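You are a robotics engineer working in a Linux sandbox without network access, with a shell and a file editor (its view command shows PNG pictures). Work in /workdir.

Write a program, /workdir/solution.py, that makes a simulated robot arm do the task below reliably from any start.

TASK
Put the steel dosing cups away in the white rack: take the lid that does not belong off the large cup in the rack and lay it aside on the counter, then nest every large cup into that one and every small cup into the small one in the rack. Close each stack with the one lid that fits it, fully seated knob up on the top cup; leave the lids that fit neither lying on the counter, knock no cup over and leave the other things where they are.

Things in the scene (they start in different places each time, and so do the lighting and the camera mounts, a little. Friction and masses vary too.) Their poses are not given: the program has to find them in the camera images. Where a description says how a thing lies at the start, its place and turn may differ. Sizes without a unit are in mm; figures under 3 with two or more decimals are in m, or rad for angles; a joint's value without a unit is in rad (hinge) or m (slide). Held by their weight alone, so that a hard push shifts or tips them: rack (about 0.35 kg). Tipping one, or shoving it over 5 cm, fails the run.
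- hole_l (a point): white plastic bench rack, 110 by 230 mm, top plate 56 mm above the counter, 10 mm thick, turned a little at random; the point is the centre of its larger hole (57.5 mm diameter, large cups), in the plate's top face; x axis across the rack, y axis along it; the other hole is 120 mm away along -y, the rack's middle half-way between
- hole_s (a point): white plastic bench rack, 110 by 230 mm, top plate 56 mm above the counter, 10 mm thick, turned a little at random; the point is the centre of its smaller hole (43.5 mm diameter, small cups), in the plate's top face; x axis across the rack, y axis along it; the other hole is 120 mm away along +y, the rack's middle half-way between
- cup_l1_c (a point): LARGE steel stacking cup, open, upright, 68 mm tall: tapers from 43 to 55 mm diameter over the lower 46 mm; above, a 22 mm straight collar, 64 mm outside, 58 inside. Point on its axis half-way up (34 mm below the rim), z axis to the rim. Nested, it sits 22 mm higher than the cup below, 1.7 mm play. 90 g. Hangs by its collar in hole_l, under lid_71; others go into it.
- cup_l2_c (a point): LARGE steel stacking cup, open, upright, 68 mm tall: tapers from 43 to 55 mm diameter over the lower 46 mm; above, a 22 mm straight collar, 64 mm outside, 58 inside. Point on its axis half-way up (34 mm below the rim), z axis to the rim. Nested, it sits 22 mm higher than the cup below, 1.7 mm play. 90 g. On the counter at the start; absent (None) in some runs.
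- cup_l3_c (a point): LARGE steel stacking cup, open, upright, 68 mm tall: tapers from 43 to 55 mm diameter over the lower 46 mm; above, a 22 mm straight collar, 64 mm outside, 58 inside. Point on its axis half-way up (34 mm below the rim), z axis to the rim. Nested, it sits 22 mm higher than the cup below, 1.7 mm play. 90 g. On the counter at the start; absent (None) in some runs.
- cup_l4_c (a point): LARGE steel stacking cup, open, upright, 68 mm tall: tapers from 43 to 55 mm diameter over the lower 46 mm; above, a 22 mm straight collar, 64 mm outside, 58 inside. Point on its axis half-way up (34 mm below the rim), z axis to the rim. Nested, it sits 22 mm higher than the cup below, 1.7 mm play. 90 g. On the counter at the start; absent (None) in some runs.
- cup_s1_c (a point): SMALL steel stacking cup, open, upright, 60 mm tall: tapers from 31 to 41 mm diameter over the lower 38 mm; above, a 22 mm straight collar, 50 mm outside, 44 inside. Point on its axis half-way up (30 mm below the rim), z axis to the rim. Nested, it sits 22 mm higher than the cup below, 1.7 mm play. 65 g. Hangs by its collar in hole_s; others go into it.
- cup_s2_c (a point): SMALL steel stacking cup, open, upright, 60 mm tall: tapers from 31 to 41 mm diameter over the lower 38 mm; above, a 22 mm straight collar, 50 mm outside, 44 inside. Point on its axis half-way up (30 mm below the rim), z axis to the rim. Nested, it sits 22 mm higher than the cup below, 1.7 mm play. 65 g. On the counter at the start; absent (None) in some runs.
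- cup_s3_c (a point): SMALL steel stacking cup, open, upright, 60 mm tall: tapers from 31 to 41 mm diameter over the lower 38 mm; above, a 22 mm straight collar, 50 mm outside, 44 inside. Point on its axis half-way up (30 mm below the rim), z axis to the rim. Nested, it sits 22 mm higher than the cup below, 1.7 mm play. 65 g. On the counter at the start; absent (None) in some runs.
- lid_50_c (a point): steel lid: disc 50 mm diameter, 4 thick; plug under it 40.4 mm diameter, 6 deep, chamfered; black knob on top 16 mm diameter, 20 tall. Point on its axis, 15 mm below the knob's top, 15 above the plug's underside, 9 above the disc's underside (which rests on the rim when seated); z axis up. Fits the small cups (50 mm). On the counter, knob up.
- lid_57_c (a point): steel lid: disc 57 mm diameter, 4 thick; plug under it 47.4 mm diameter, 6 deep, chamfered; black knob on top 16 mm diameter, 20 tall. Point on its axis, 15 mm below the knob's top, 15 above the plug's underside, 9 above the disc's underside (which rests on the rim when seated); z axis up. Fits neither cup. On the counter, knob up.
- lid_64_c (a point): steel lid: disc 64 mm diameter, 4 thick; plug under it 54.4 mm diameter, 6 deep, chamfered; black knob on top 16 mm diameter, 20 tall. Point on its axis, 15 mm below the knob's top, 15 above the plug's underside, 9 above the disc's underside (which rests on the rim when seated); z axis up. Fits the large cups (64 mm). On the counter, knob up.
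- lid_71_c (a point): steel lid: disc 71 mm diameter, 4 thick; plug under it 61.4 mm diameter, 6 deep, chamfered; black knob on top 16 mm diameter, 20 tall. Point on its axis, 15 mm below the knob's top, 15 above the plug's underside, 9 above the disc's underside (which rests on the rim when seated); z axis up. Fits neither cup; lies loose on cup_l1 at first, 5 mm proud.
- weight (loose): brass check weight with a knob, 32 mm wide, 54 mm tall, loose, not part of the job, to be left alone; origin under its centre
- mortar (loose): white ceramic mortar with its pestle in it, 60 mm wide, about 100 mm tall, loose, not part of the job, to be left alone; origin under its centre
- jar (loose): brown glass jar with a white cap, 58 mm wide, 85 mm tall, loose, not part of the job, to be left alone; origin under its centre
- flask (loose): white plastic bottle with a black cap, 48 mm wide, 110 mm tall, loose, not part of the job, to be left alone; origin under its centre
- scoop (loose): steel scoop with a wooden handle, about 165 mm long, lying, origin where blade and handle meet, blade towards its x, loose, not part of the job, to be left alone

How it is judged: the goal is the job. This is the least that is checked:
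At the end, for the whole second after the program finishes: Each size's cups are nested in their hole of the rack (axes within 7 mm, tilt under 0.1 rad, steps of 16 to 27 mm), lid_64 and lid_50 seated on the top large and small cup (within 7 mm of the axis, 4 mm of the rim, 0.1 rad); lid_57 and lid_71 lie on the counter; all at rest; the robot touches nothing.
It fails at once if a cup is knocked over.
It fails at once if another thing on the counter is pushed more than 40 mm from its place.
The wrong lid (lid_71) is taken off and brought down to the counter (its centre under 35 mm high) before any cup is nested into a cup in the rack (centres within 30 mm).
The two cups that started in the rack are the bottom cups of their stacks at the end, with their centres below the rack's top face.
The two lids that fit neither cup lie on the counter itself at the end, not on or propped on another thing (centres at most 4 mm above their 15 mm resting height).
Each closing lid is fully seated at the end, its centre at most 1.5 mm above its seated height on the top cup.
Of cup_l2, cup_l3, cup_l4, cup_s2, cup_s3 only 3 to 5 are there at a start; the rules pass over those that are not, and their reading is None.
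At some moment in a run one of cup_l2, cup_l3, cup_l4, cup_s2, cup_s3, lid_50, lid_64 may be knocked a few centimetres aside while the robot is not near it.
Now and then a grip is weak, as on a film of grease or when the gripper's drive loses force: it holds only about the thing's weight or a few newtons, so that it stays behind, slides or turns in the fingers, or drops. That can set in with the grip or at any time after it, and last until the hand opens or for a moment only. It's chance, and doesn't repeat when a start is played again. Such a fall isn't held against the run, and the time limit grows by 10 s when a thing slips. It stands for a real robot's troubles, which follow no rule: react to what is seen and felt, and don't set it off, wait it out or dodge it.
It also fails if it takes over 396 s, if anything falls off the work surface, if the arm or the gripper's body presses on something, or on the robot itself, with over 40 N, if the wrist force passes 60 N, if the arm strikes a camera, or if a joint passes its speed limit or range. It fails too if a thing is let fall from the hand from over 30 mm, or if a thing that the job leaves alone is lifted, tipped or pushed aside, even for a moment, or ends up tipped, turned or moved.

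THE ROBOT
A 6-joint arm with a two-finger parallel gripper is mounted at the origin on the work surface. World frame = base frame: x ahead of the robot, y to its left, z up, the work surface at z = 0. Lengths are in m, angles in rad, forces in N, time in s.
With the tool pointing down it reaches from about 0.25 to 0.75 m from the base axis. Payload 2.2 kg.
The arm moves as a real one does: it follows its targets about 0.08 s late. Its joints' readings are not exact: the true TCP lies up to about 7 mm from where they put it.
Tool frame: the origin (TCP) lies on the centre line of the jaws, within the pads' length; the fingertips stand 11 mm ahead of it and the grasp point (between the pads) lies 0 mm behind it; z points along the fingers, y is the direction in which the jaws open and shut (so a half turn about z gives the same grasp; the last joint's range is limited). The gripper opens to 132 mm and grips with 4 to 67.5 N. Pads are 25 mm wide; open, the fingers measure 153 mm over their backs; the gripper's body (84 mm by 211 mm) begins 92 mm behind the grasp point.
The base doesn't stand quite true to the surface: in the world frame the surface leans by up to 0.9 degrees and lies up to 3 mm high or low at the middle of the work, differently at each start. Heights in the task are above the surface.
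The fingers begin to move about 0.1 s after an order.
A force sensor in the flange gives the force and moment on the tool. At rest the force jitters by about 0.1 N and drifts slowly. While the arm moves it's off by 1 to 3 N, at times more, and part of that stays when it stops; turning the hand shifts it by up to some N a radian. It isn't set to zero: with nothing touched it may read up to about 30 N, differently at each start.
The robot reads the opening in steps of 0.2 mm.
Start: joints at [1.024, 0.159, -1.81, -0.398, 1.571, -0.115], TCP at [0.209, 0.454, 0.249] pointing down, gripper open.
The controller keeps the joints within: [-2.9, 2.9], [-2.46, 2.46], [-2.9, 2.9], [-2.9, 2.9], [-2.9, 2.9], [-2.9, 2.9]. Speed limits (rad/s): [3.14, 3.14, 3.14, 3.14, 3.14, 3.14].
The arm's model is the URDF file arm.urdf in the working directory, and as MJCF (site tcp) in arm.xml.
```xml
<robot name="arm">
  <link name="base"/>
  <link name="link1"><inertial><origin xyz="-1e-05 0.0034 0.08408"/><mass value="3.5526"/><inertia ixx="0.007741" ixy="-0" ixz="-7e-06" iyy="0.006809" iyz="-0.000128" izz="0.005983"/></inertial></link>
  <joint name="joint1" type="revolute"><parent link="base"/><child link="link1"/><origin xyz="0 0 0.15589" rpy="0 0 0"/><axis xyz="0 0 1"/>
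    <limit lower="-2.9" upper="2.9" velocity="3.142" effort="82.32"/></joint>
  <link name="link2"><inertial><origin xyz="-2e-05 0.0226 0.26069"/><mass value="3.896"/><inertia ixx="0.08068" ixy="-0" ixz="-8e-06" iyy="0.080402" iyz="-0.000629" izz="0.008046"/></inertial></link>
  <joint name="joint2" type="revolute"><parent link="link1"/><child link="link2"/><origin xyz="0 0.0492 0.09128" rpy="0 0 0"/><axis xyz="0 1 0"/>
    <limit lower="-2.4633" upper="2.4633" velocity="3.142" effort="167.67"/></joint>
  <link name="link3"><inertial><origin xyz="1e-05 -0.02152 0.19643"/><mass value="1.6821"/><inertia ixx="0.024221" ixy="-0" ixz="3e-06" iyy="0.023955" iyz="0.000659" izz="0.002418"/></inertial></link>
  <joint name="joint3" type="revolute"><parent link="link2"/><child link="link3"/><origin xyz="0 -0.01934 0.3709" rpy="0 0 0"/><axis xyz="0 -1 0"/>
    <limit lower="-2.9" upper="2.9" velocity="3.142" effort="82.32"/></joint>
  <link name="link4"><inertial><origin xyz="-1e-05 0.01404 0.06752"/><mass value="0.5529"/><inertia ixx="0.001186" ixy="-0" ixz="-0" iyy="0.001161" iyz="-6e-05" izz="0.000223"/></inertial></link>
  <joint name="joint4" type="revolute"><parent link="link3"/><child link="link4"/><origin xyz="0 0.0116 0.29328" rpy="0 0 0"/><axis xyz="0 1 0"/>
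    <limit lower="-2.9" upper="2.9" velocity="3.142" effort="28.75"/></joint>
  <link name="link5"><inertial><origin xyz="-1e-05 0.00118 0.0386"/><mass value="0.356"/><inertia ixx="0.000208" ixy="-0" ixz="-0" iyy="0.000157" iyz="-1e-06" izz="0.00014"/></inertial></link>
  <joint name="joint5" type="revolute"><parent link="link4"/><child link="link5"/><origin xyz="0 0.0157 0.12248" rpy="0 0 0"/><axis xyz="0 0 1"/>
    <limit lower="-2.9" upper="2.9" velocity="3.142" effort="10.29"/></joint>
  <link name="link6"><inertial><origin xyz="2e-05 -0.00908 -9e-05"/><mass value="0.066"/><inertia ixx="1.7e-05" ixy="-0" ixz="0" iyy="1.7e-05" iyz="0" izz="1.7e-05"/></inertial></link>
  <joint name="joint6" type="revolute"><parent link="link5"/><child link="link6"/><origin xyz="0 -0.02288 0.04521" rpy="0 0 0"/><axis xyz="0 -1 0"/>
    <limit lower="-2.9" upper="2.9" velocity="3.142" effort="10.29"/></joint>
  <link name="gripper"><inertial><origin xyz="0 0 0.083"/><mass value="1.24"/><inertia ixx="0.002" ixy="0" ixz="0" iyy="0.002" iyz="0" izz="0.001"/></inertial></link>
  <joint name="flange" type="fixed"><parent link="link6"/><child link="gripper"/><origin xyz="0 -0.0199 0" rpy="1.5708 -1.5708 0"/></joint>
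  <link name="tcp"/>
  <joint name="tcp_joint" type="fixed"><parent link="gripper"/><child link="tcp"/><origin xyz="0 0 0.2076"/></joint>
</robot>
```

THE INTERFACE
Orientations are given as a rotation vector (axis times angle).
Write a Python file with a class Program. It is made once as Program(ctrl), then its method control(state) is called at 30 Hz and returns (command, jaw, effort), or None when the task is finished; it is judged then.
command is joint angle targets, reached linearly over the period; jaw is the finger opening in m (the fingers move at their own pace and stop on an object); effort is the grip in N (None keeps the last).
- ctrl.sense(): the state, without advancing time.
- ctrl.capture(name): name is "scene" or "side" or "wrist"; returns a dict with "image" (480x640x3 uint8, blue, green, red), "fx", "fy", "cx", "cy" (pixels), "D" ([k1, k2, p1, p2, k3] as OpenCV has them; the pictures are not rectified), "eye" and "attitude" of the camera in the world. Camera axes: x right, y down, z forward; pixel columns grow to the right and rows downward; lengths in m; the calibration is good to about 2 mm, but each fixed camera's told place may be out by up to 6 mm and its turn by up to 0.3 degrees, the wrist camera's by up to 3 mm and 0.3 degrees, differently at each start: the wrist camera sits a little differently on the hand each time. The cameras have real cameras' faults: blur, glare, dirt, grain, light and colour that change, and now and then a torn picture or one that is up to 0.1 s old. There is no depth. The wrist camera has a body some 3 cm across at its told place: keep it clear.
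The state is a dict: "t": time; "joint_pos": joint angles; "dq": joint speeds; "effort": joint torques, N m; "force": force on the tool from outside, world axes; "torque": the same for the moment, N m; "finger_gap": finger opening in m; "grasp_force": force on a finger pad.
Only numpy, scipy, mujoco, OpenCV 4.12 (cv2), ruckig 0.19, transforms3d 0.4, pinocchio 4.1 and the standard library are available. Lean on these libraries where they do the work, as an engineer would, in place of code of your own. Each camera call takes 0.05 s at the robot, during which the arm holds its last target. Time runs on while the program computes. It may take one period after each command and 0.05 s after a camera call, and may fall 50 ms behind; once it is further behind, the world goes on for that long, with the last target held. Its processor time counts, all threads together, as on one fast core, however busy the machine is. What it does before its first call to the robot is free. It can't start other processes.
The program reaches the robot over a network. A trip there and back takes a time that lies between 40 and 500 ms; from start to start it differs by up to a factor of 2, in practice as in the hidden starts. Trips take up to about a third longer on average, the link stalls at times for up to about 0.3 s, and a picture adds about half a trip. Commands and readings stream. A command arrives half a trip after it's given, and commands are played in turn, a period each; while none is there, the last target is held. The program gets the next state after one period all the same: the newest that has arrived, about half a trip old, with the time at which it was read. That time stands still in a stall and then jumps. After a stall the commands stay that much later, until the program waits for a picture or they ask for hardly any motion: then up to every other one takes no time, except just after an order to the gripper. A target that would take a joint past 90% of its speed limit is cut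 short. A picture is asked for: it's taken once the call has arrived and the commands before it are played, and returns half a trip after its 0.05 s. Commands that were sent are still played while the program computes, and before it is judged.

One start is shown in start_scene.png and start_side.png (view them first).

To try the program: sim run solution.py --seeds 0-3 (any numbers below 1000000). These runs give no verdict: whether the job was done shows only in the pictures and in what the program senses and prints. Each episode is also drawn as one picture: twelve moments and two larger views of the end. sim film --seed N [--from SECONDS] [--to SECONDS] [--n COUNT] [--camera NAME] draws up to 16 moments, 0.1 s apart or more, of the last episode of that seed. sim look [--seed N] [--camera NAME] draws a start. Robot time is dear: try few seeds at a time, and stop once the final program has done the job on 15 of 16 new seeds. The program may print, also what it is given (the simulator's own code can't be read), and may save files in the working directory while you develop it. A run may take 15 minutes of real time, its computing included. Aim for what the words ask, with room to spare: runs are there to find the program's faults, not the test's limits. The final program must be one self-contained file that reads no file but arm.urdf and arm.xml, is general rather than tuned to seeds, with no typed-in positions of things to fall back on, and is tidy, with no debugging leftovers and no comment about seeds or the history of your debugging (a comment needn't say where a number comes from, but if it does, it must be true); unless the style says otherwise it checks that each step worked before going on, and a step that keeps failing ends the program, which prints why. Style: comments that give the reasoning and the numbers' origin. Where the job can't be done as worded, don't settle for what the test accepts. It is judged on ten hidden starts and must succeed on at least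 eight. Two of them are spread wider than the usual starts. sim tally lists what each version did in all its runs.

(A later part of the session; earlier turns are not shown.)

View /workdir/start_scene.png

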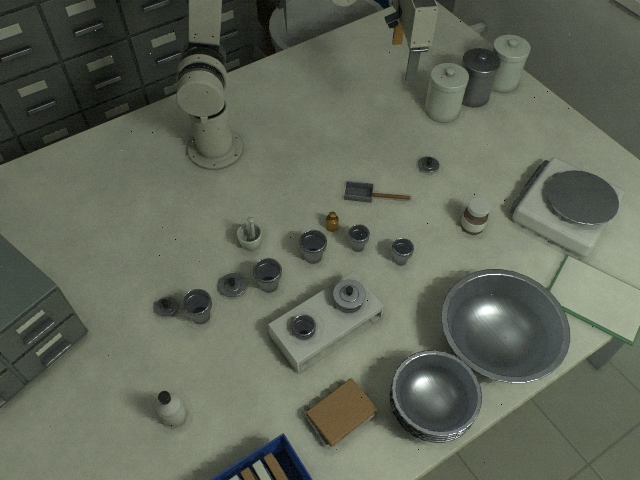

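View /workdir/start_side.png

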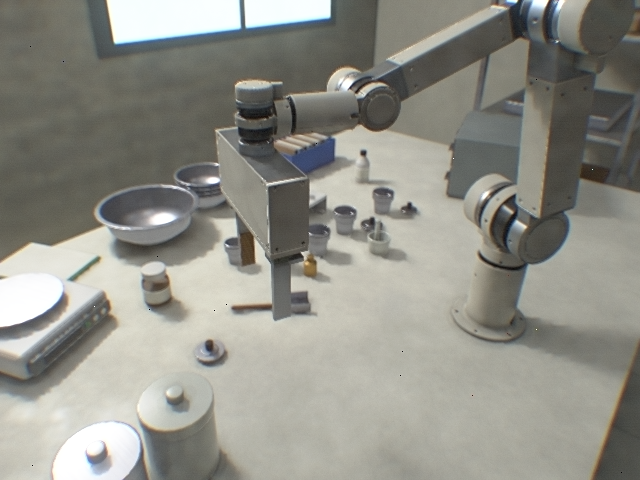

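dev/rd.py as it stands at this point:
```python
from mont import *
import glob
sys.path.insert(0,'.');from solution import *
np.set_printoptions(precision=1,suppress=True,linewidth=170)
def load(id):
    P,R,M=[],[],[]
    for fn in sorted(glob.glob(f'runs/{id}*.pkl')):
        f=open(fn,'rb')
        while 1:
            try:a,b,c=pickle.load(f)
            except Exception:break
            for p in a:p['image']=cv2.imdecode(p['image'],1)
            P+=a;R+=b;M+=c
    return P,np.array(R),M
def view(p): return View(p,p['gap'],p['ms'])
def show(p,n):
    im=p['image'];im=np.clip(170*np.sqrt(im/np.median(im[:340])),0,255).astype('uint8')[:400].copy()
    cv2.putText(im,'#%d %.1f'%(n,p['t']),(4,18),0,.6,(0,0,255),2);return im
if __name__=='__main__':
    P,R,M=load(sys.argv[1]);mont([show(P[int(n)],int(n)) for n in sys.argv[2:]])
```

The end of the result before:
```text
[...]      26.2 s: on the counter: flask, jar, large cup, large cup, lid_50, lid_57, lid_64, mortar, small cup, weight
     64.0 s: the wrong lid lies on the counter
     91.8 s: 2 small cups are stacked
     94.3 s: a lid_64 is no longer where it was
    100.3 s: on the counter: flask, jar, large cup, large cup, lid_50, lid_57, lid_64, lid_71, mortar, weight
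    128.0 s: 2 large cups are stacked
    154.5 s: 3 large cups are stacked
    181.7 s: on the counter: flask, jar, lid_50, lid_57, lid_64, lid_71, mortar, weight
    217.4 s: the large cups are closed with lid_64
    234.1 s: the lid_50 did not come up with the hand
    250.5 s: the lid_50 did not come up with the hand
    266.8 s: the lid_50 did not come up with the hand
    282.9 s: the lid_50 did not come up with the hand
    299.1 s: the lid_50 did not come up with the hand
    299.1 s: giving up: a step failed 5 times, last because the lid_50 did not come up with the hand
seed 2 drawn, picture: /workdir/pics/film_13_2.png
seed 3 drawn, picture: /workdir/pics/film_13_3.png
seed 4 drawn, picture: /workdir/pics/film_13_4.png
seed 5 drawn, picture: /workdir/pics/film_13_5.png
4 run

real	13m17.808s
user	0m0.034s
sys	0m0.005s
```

```bash
cd /workdir; w(){ echo == $1; awk -v a=$2 -v b=$3 '$1>=a&&$1<=b' runs/$1.txt|cut -c1-150; }; w 04281 105 186; w 51556 125 156; w 51556 295 355;  w 24430 195 251; grep -h -E "lower|sinking" runs/*.txt | awk '{printf "%s%s ",substr($2,1,1),$3}'
```

View /workdir/pics/film_13_3.png

```text
== 04281
 107.8    fit #39 rise46 d [-3.   1.7 -3.3] tool [-1.3 -1.  -0.7] m 0.36
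 107.8    sinking -0.5 gap 50.7
 110.2    down to 103.0 v 35 touch None Fmax [0.9 0.7 1.2]
 113.0    down to 87.0 v 5 touch 94.0 Fmax [0.8 0.7 3. ]
 113.0    lower -1.0 gap 50.7
 117.2    fit #40 rise51 d [1.3 1.3 4.4] tool [68.5 23.  92.9] m 0.41
 117.2    fit #40 rise51 d [ 1.3 -0.6 -1.2] tool [68.9 24.8 76.4] m 0.49
 117.2    fit #40 edge50 d [ 2.2 -0.4  9.8] tool [69.7 24.5 83.5] m 0.25
 117.9    fit #41 rise51 d [1.3 1.4 4.7] tool [68.5 23.  92.5] m 0.41
 117.9    fit #41 rise51 d [ 1.3 -0.5 -1. ] tool [68.9 24.8 76.3] m 0.49
 117.9    fit #41 edge50 d [ 2.2 -0.4  9.9] tool [69.7 24.5 83.4] m 0.25
 117.9    unconfirmed #41 lid_64 [ 458. -324.   10.] shown 0.69 shade 0.36
 117.9 SAY 2 small cups are stacked plane [-1.1  7.5 11.7]
 120.2  grasp small cup [ 434. -126.   60.] turn 0 room 25
 122.6    fit #43 rise51 d [-0.7  1.1 -4.7] tool [66.9 23.9 78.8] m 0.39
 123.3    fit #44 rise51 d [-0.7  1.1 -4.8] tool [66.9 23.9 78.8] m 0.39
 127.4    down to 52.3 v 25 touch None Fmax [1.  0.6 1. ]
 129.7    fit #45 rise46 d [-2.1  1.5 -0.5] tool [-0.5 -0.9 -3.5] m 0.39
 131.6    fit #46 rise46 d [-2.2  1.4 -0.7] tool [-0.5 -0.7 -3.3] m 0.40
 131.6    sinking 0.1 gap 49.9
 137.7    fit #47 rise46 d [-2.5  1.3 -1.1] tool [-0.7 -0.8 -2.9] m 0.38
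 137.7    sinking 0.1 gap 49.9
 140.2    down to 124.6 v 35 touch None Fmax [1.1 0.9 1.2]
 143.1    down to 108.6 v 5 touch 115.4 Fmax [0.5 1.  2.4]
 143.1    lower -1.1 gap 49.9
 148.8    fit #48 rise51 d [-0.5  1.5  5.8] tool [66.5 23.7 92.4] m 0.41
 148.8    fit #48 rise51 d [-0.6 -0.4 -1.6] tool [66.8 25.5 77.7] m 0.40
 148.8    fit #48 edge50 d [ 0.3 -0.   8.3] tool [67.6 25.  85.8] m 0.26
 149.6    fit #49 rise51 d [-0.6  1.6  5.2] tool [66.5 23.7 91.8] m 0.42
 149.6    fit #49 rise51 d [-0.5 -0.3 -2.1] tool [67.  25.6 77.1] m 0.41
 149.6    fit #49 edge50 d [ 0.4 -0.1  8.9] tool [67.8 25.2 84.1] m 0.26
 149.6 SAY the small cup doesn't show on its stack plane [-1.  15.1 13.4]
 152.2  grasp large cup [514. 250.  68.] turn 0 room 25
 155.2    fit #51 rise65 d [ -0.8   2.9 -11.1] tool [68.1 22.  76.1] m 0.39
 155.9    fit #52 rise65 d [ -0.7   2.9 -11.1] tool [68.1 21.9 76.1] m 0.38
 159.9    down to 56.9 v 25 touch None Fmax [1.  0.9 1.1]
 162.0    fit #53 rise59 d [ 2.1 -2.  -0.8] tool [ 3.   2.7 -3.2] m 0.35
 163.7    fit #54 rise59 d [ 2.3 -1.9 -0.9] tool [ 3.2  2.7 -3.1] m 0.34
 163.7    sinking 0.7 gap 65.2
 169.0    fit #55 rise59 d [ 2.8 -2.3  0.6] tool [ 4.8  2.2 -4.6] m 0.23
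 169.0    sinking 3.6 gap 65.2
 171.5    down to 107.6 v 35 touch None Fmax [1.1 0.7 0.9]
 175.7    down to 91.6 v 5 touch None Fmax [0.6 0.7 0.7]
 175.7    lower -8.0 gap 65.2
 180.3    fit #56 rise65 d [ 0.  -0.  -4.7] tool [ 67.4  24.7 102.3] m 0.41
 180.3    fit #56 rise65 d [ 0.1 -0.2 -0.2] tool [67.4 24.9 75.8] m 0.42
 180.3    fit #56 edge64 d [ 0.8  0.  10.3] tool [68.2 24.7 83.3] m 0.20
 181.1    fit #57 rise65 d [ 0.  -0.  -4.8] tool [ 67.6  24.7 101.8] m 0.44
 181.1    fit #57 rise65 d [ 0.1 -0.2 -0.3] tool [67.6 24.9 75.3] m 0.43
 181.1    fit #57 edge64 d [-2.7  0.9 -5.3] tool [64.8 23.8 98.3] m 0.21
 181.8    fit #58 rise65 d [ 0. -0. -5.] tool [ 67.5  24.7 101.9] m 0.43
 181.8    fit #58 rise65 d [ 0.1 -0.2 -0.2] tool [67.6 24.9 75.2] m 0.43
 181.8    fit #58 edge64 d [ 0.9 -0.  10.9] tool [68.4 24.7 82.1] m 0.21
 181.8 SAY the large cup doesn't show on its stack plane [ -4.3   8.5 -13.7]
== 51556
 127.4    down to 105.5 v 35 touch None Fmax [0.9 1.7 1.2]
 130.1    down to 89.5 v 5 touch 96.3 Fmax [0.9 0.7 3.8]
 130.1    lower -1.2 gap 65.2
 134.1    fit #48 rise65 d [2.3 2.3 9.3] tool [69.7 22.7 88.8] m 0.40
 134.1    fit #48 rise65 d [ 0.7 -0.9 -9.7] tool [67.9 25.7 85.8] m 0.33
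 134.7    fit #49 rise65 d [2.3 2.3 8.8] tool [69.9 22.7 88.2] m 0.41
 134.7    fit #49 rise65 d [ 0.6 -0.8 -8.5] tool [67.9 25.6 83.5] m 0.32
 134.7 SAY the large cup doesn't show on its stack plane [-1.9 29.8 11.4]
 136.8  grasp large cup [408. 190.  68.] turn 0 room 25
 139.1    fit #51 rise65 d [ 0.3  0.  -3.9] tool [67.9 25.  68.8] m 0.49
 139.6    fit #52 rise65 d [ 0.3  0.  -3.6] tool [67.9 25.  68.5] m 0.46
 143.4    down to 60.8 v 25 touch None Fmax [0.6 1.  0.9]
 145.1    fit #53 rise59 d [-2.8 -0.8 -2.6] tool [-0.9 -0.4 -1.4] m 0.45
 146.6    fit #54 rise59 d [-2.9 -0.8 -2.7] tool [-1.  -0.5 -1.3] m 0.46
 146.6    sinking -0.1 gap 65.2
 151.5    fit #55 rise59 d [-2.9  1.1  0.2] tool [-0.8 -1.3 -4.2] m 0.46
 151.5    sinking -2.5 gap 65.2
 153.9    down to 107.5 v 35 touch 118.6 Fmax [ 7.7  2.7 29.2]
 153.9    lower 19.1 gap 65.2
 153.9 SAY the large cup stopped 19 mm too high; aiming again plane [-2.2 31.5  9.9]
== 51556
 295.1    fit #106 edge64 d [-0.3 -0.8 -2.5] tool [66.9 25.3 67.1] m 0.48
 295.5    fit #107 edge64 d [-0.3 -0.8 -2.5] tool [66.9 25.3 67.1] m 0.49
 299.4    down to 23.7 v 25 touch None Fmax [0.8 0.7 0.6]
 301.3    fit #108 edge64 d [-3.4 -1.4 -2.4] tool [-1.6 -1.  18.4] m 0.32
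 302.7    fit #109 edge64 d [-2.  -1.5  0.9] tool [-0.5 -0.1 15.1] m 0.29
 302.7    sinking -0.3 gap 15.5
 308.9    fit #110 edge64 d [-3.5  0.5 -1.8] tool [-1.4 -0.8 17.8] m 0.31
 308.9    sinking -0.2 gap 15.5
 310.4    down to 172.8 v 35 touch None Fmax [0.9 1.2 0.9]
 313.1    down to 156.8 v 5 touch 163.2 Fmax [0.9 0.4 3.1]
 313.1    lower -1.6 gap 15.5
 317.0    fit #111 edge64 d [-0.1  2.1 -2.5] tool [67.3 22.6 74.5] m 0.47
 317.6    fit #112 edge64 d [-0.2  2.  -2.7] tool [67.4 22.7 73.7] m 0.47
 317.6 SAY the large cups are closed with lid_64 plane [-2.5 21.2  3.4]
 319.3  grasp lid_50 [578. 166.  10.] turn -35 room 25
 321.9    fit #114 edge50 d [ 0.3 -0.3 -3.5] tool [67.9 24.9 68.5] m 0.40
 322.3    fit #115 edge50 d [ 0.3 -0.3 -3.3] tool [67.9 24.9 68.3] m 0.41
 326.1    down to 25.5 v 25 touch None Fmax [0.8 0.6 0.9]
 327.9    fit #116 edge50 d [-3.1  1.6 -2.8] tool [-1.4 -0.5 18.8] m 0.24
 329.3    fit #117 edge50 d [-3.3  2.2 -4.3] tool [-1.8 -1.  20.3] m 0.24
 329.3    sinking 0.2 gap 15.5
 335.1    fit #118 edge50 d [-3.6  1.3 -3.5] tool [-1.7 -0.9 19.5] m 0.25
 335.1    sinking -0.2 gap 15.5
 336.6    down to 127.4 v 35 touch None Fmax [0.9 1.  0.5]
 337.8    down to 111.4 v 5 touch 125.1 Fmax [0.5 0.4 3.1]
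 337.8    lower 5.7 gap 15.5
 337.8 SAY the lid_50 stopped 6 mm too high; aiming again plane [-2.7 21.1  2.8]
 341.2    fit #119 rise51 d [-6.7  3.8 -0.4] tool [60.2 22.  76.2] m 0.43
 341.2    fit #119 rise51 d [ -7.9   4.1 -11.7] tool [59.  21.8 65.5] m 0.21
 341.2    fit #119 edge50 d [-7.  -0.1  3.4] tool [60.3 25.8 68.4] m 0.19
 341.7    fit #120 rise51 d [-6.8  3.7 -0.3] tool [60.2 22.3 76.1] m 0.43
 341.7    fit #120 rise51 d [ -7.8   4.3 -11.8] tool [59.  21.8 65.6] m 0.22
 341.7    fit #120 edge50 d [-5.5  7.4  6.9] tool [61.  18.5 64.9] m 0.20
 344.5    fit #121 edge50 d [-0.5  1.4  6.6] tool [ 1.3 -1.3  9.4] m 0.20
 344.5    sinking -1.3 gap 15.5
 346.0    down to 127.9 v 35 touch None Fmax [1.  0.9 1.1]
 348.6    down to 111.9 v 5 touch 119.2 Fmax [1.3 0.6 3. ]
 348.6    lower -0.7 gap 15.5
 352.8    fit #122 rise51 d [ 0.4  0.1 -0.2] tool [67.7 24.7 76.1] m 0.24
 352.8    fit #122 rise51 d [ 2.4  0.3 -6.1] tool [69.7 24.3 59.9] m 0.19
 352.8    fit #122 edge50 d [ 1.3  0.8 -3.8] tool [68.5 23.9 75.6] m 0.38
 353.3    fit #123 rise51 d [ 0.4 -0.   0.1] tool [67.9 24.8 74.9] m 0.24
 353.3    fit #123 rise51 d [ 2.3 -0.  -5.6] tool [69.7 24.6 58.6] m 0.20
 353.3    fit #123 edge50 d [ 1.2  0.7 -3.3] tool [68.6 24.  74.3] m 0.38
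 353.3 SAY the small cups are closed with lid_50 plane [-2.7 20.9  3. ]
 353.3 SAY done plane [-2.7 20.9  3. ]
== 24430
 197.4    fit #75 edge64 d [-0.6 -1.  -0.9] tool [ 66.6  24.4 144.2] m 0.37
 197.9    fit #76 edge64 d [-0.5 -1.1  0.1] tool [ 66.5  24.5 143.2] m 0.35
 202.3    down to 25.8 v 25 touch None Fmax [0.5 0.7 0.5]
 204.0    fit #77 edge64 d [-2.3 -3.9 -4.3] tool [-2.3 -1.4 20.3] m 0.24
 205.4    fit #78 edge64 d [-2.3 -3.8 -3.9] tool [-2.1 -1.4 19.9] m 0.21
 205.4    sinking 0.1 gap 15.5
 209.1    fit #79 edge64 d [-4.7  0.1 -4. ] tool [-2.7 -0.4 19.9] m 0.23
 209.1    sinking -1.4 gap 15.5
 210.7    down to 148.4 v 35 touch None Fmax [0.6 0.8 1.4]
 213.1    down to 132.4 v 5 touch 140.2 Fmax [0.8 0.8 3.8]
 213.1    lower -0.3 gap 15.5
 217.0    fit #80 edge64 d [ 0.1  0.4 -1.6] tool [67.4 24.3 73.5] m 0.44
 217.4    fit #81 edge64 d [ 0.1  0.4 -1.7] tool [67.5 24.3 72.7] m 0.45
 217.4 SAY the large cups are closed with lid_64 plane [-2.3  4.7 14.6]
 219.4  grasp lid_50 [ 386. -188.   10.] turn 0 room 25
 221.9    fit #83 edge50 d [-0.7  1.8 -5.5] tool [ 66.   23.4 128.5] m 0.35
 222.4    fit #84 edge50 d [-0.7  1.9 -4.8] tool [ 66.   23.3 127.8] m 0.36
 226.6    down to 20.6 v 25 touch None Fmax [0.9 0.9 0.9]
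 228.4    fit #85 edge50 d [-2.8  1.8 -2.6] tool [-1.3 -0.4 18.6] m 0.07
 228.8    fit #86 edge50 d [ 4.8 -5.8  1.7] tool [ 8.9  3.1 14.3] m 0.18
 230.1    fit #87 edge50 d [-2.9  1.9 -2.8] tool [-1.5 -0.5 18.8] m 0.10
 230.5    fit #88 edge50 d [-2.9  1.9 -2.8] tool [-1.5 -0.5 18.8] m 0.10
 230.5    sinking nan gap 15.5
 232.2    down to 20.6 v 10 touch 21.4 Fmax [0.6 0.6 1.6]
 234.1 SAY the lid_50 did not come up with the hand plane [-2.3  4.  14.3]
 235.9  grasp lid_50 [ 385.3 -186.1    4.6] turn -15 room 8
 238.3    fit #90 edge50 d [ 0.4  0.8 -0.2] tool [ 67.3  23.8 128.8] m 0.35
 238.7    fit #91 edge50 d [ 0.5  0.7 -1. ] tool [ 67.4  23.9 129.6] m 0.34
 242.9    down to 20.4 v 25 touch None Fmax [0.5 0.6 0.6]
 244.6    fit #92 edge50 d [-2.2  2.2 -1.1] tool [-1.1 -0.3 17.1] m 0.13
 245.0    fit #93 edge50 d [-0.7  0.4  3.6] tool [ 1.2  0.1 12.4] m 0.11
 246.3    fit #94 edge50 d [-1.9  2.1 -0.1] tool [-0.8 -0.3 16.1] m 0.15
 246.7    fit #95 edge50 d [-1.7  1.9  1.1] tool [-0.5 -0.3 14.9] m 0.14
 246.7    sinking nan gap 15.5
 248.7    down to 20.4 v 10 touch None Fmax [0.7 0.6 1.5]
 250.5 SAY the lid_50 did not come up with the hand plane [-2.3  4.7 14.6]
s0.1 s0.6 l-1.6 s0.0 s-0.5 l-1.0 s0.1 s0.1 l-1.1 s0.7 s3.6 l-8.0 s0.5 s0.5 l0.8 s-1.4 s0.7 l-1.4 s0.2 s5.0 l-6.2 s-0.2 s-0.7 l-0.2 s0.1 s-1.4 l-0.3 snan snan snan snan snan s0.0 s-0.3 l0.2 s0.1 s1.7 l-3.6 s0.1 s2.2 l0.6 s-0.0 s24.9 l-4.6 s-0.1 s-0.0 l-3.7 s-0.5 s-3.7 l0.1 s0.0 s-2.2 l-1.2 s-0.1 s-2.5 l19.1 s-4.1 l19.5 s-6.9 l19.1 s-7.0 l-3.3 s0.1 s-2.4 l-0.6 s-0.3 s-1.8 l-0.5 s-0.3 s-0.2 l-1.6 s0.2 s-0.2 l5.7 s-1.3 l-0.7
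```

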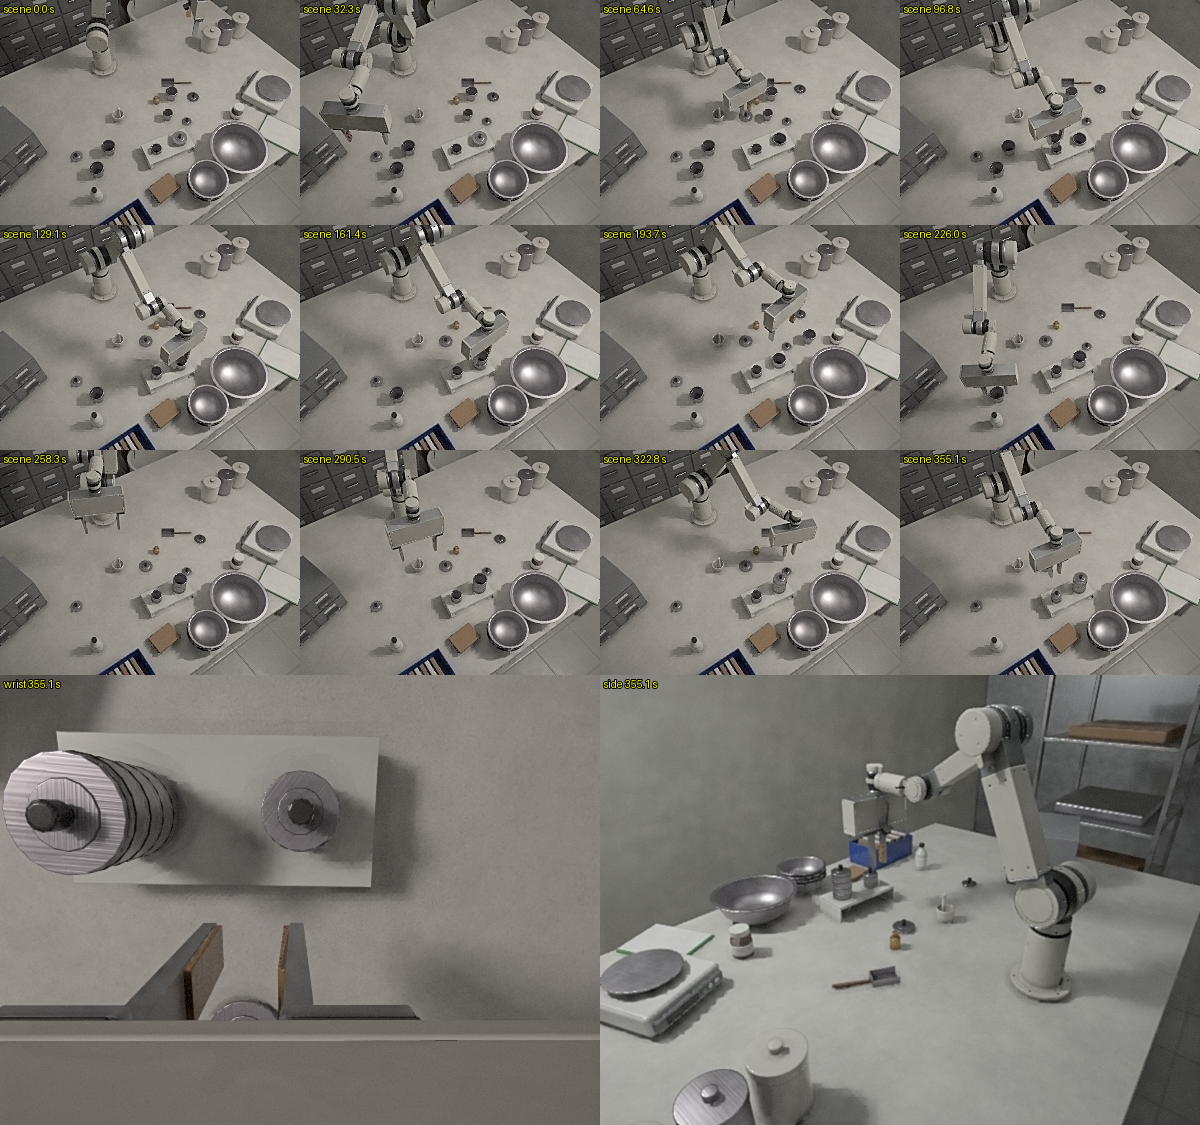

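```bash
cd /workdir; cat > dev/cups.py <<'E'
from rd import *
import re
def nadir(ids,pat='rise(51|65)'):
    out=[]
    for id in ids:
        P,R,M=load(id);seen=set()
        for l in open(f'runs/{id}.txt'):
            m=re.search(r'fit #(\d+) '+pat+r' d \[(.*?)\] tool \[(.*?)\]',l)
            if m and m[1] not in seen:
                seen.add(m[1]);v=view(P[int(m[1])]);t=np.array(m[4].split(),float)/1e3
                out.append((id,int(m[1]),v,m[2],v.from_tool(t)))
    return out
if __name__=='__main__':
    O=[];last=None
    for id,n,v,k,c in nadir(['04281','51556','29007','24430']):
        if last==(id,n-1):continue
        last=(id,n)
        im=v.from_above(v.colour,c[:2]-.042,(240,240),.00035,c[2]);im=np.clip(170*np.sqrt(im/np.median(v.colour[:340])),0,255).astype('uint8')
        cv2.putText(im,f'{id} {n}',(2,14),0,.5,(0,0,255));O.append(im)
    mont(O,8)
E
python3 dev/cups.py; grep -B8 -A6 "sinking 24.9" runs/29007.txt; python3 dev/rd.py 24430 79 85 87 >/dev/null; mv m.png m2.png; python3 dev/cups.py
```

View /workdir/m.png

View /workdir/m2.png

```text
 137.5  grasp large cup [454. 366.  68.] turn 0 room 25
 140.2    fit #45 rise65 d [ 1.4  1.5 -8.2] tool [69.6 24.2 72.8] m 0.35
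 140.8    fit #46 rise65 d [ 1.4  1.5 -8.2] tool [69.6 24.2 72.8] m 0.34
 144.9    down to 57.8 v 25 touch None Fmax [0.6 0.6 0.7]
 147.2    fit #47 rise59 d [-3.7 -2.6  6.5] tool [ -2.5  -0.3 -10.5] m 0.55
 148.9    fit #48 rise59 d [-3.7 -2.6  6.6] tool [ -2.5  -0.3 -10.6] m 0.54
 148.9    sinking -0.0 gap 64.8
 156.3    fit #49 rise59 d [ 2.7 -2.6  1.8] tool [ 4.7  2.6 -5.8] m 0.33
 156.3    sinking 24.9 gap 64.8
 158.2    down to 125.7 v 35 touch None Fmax [0.8 1.1 1.3]
 161.7    down to 109.7 v 5 touch 113.1 Fmax [0.8 0.6 3.1]
 161.7    lower -4.6 gap 64.8
 167.1    fit #50 rise65 d [1.  0.4 0.8] tool [68.2 24.2 97. ] m 0.42
 167.1    fit #50 rise65 d [-0.9  0.2 -7.7] tool [66.4 24.4 83.6] m 0.36
 167.1    fit #50 edge64 d [-0.1  3.4 -2.1] tool [67.1 21.3 95.9] m 0.18
```

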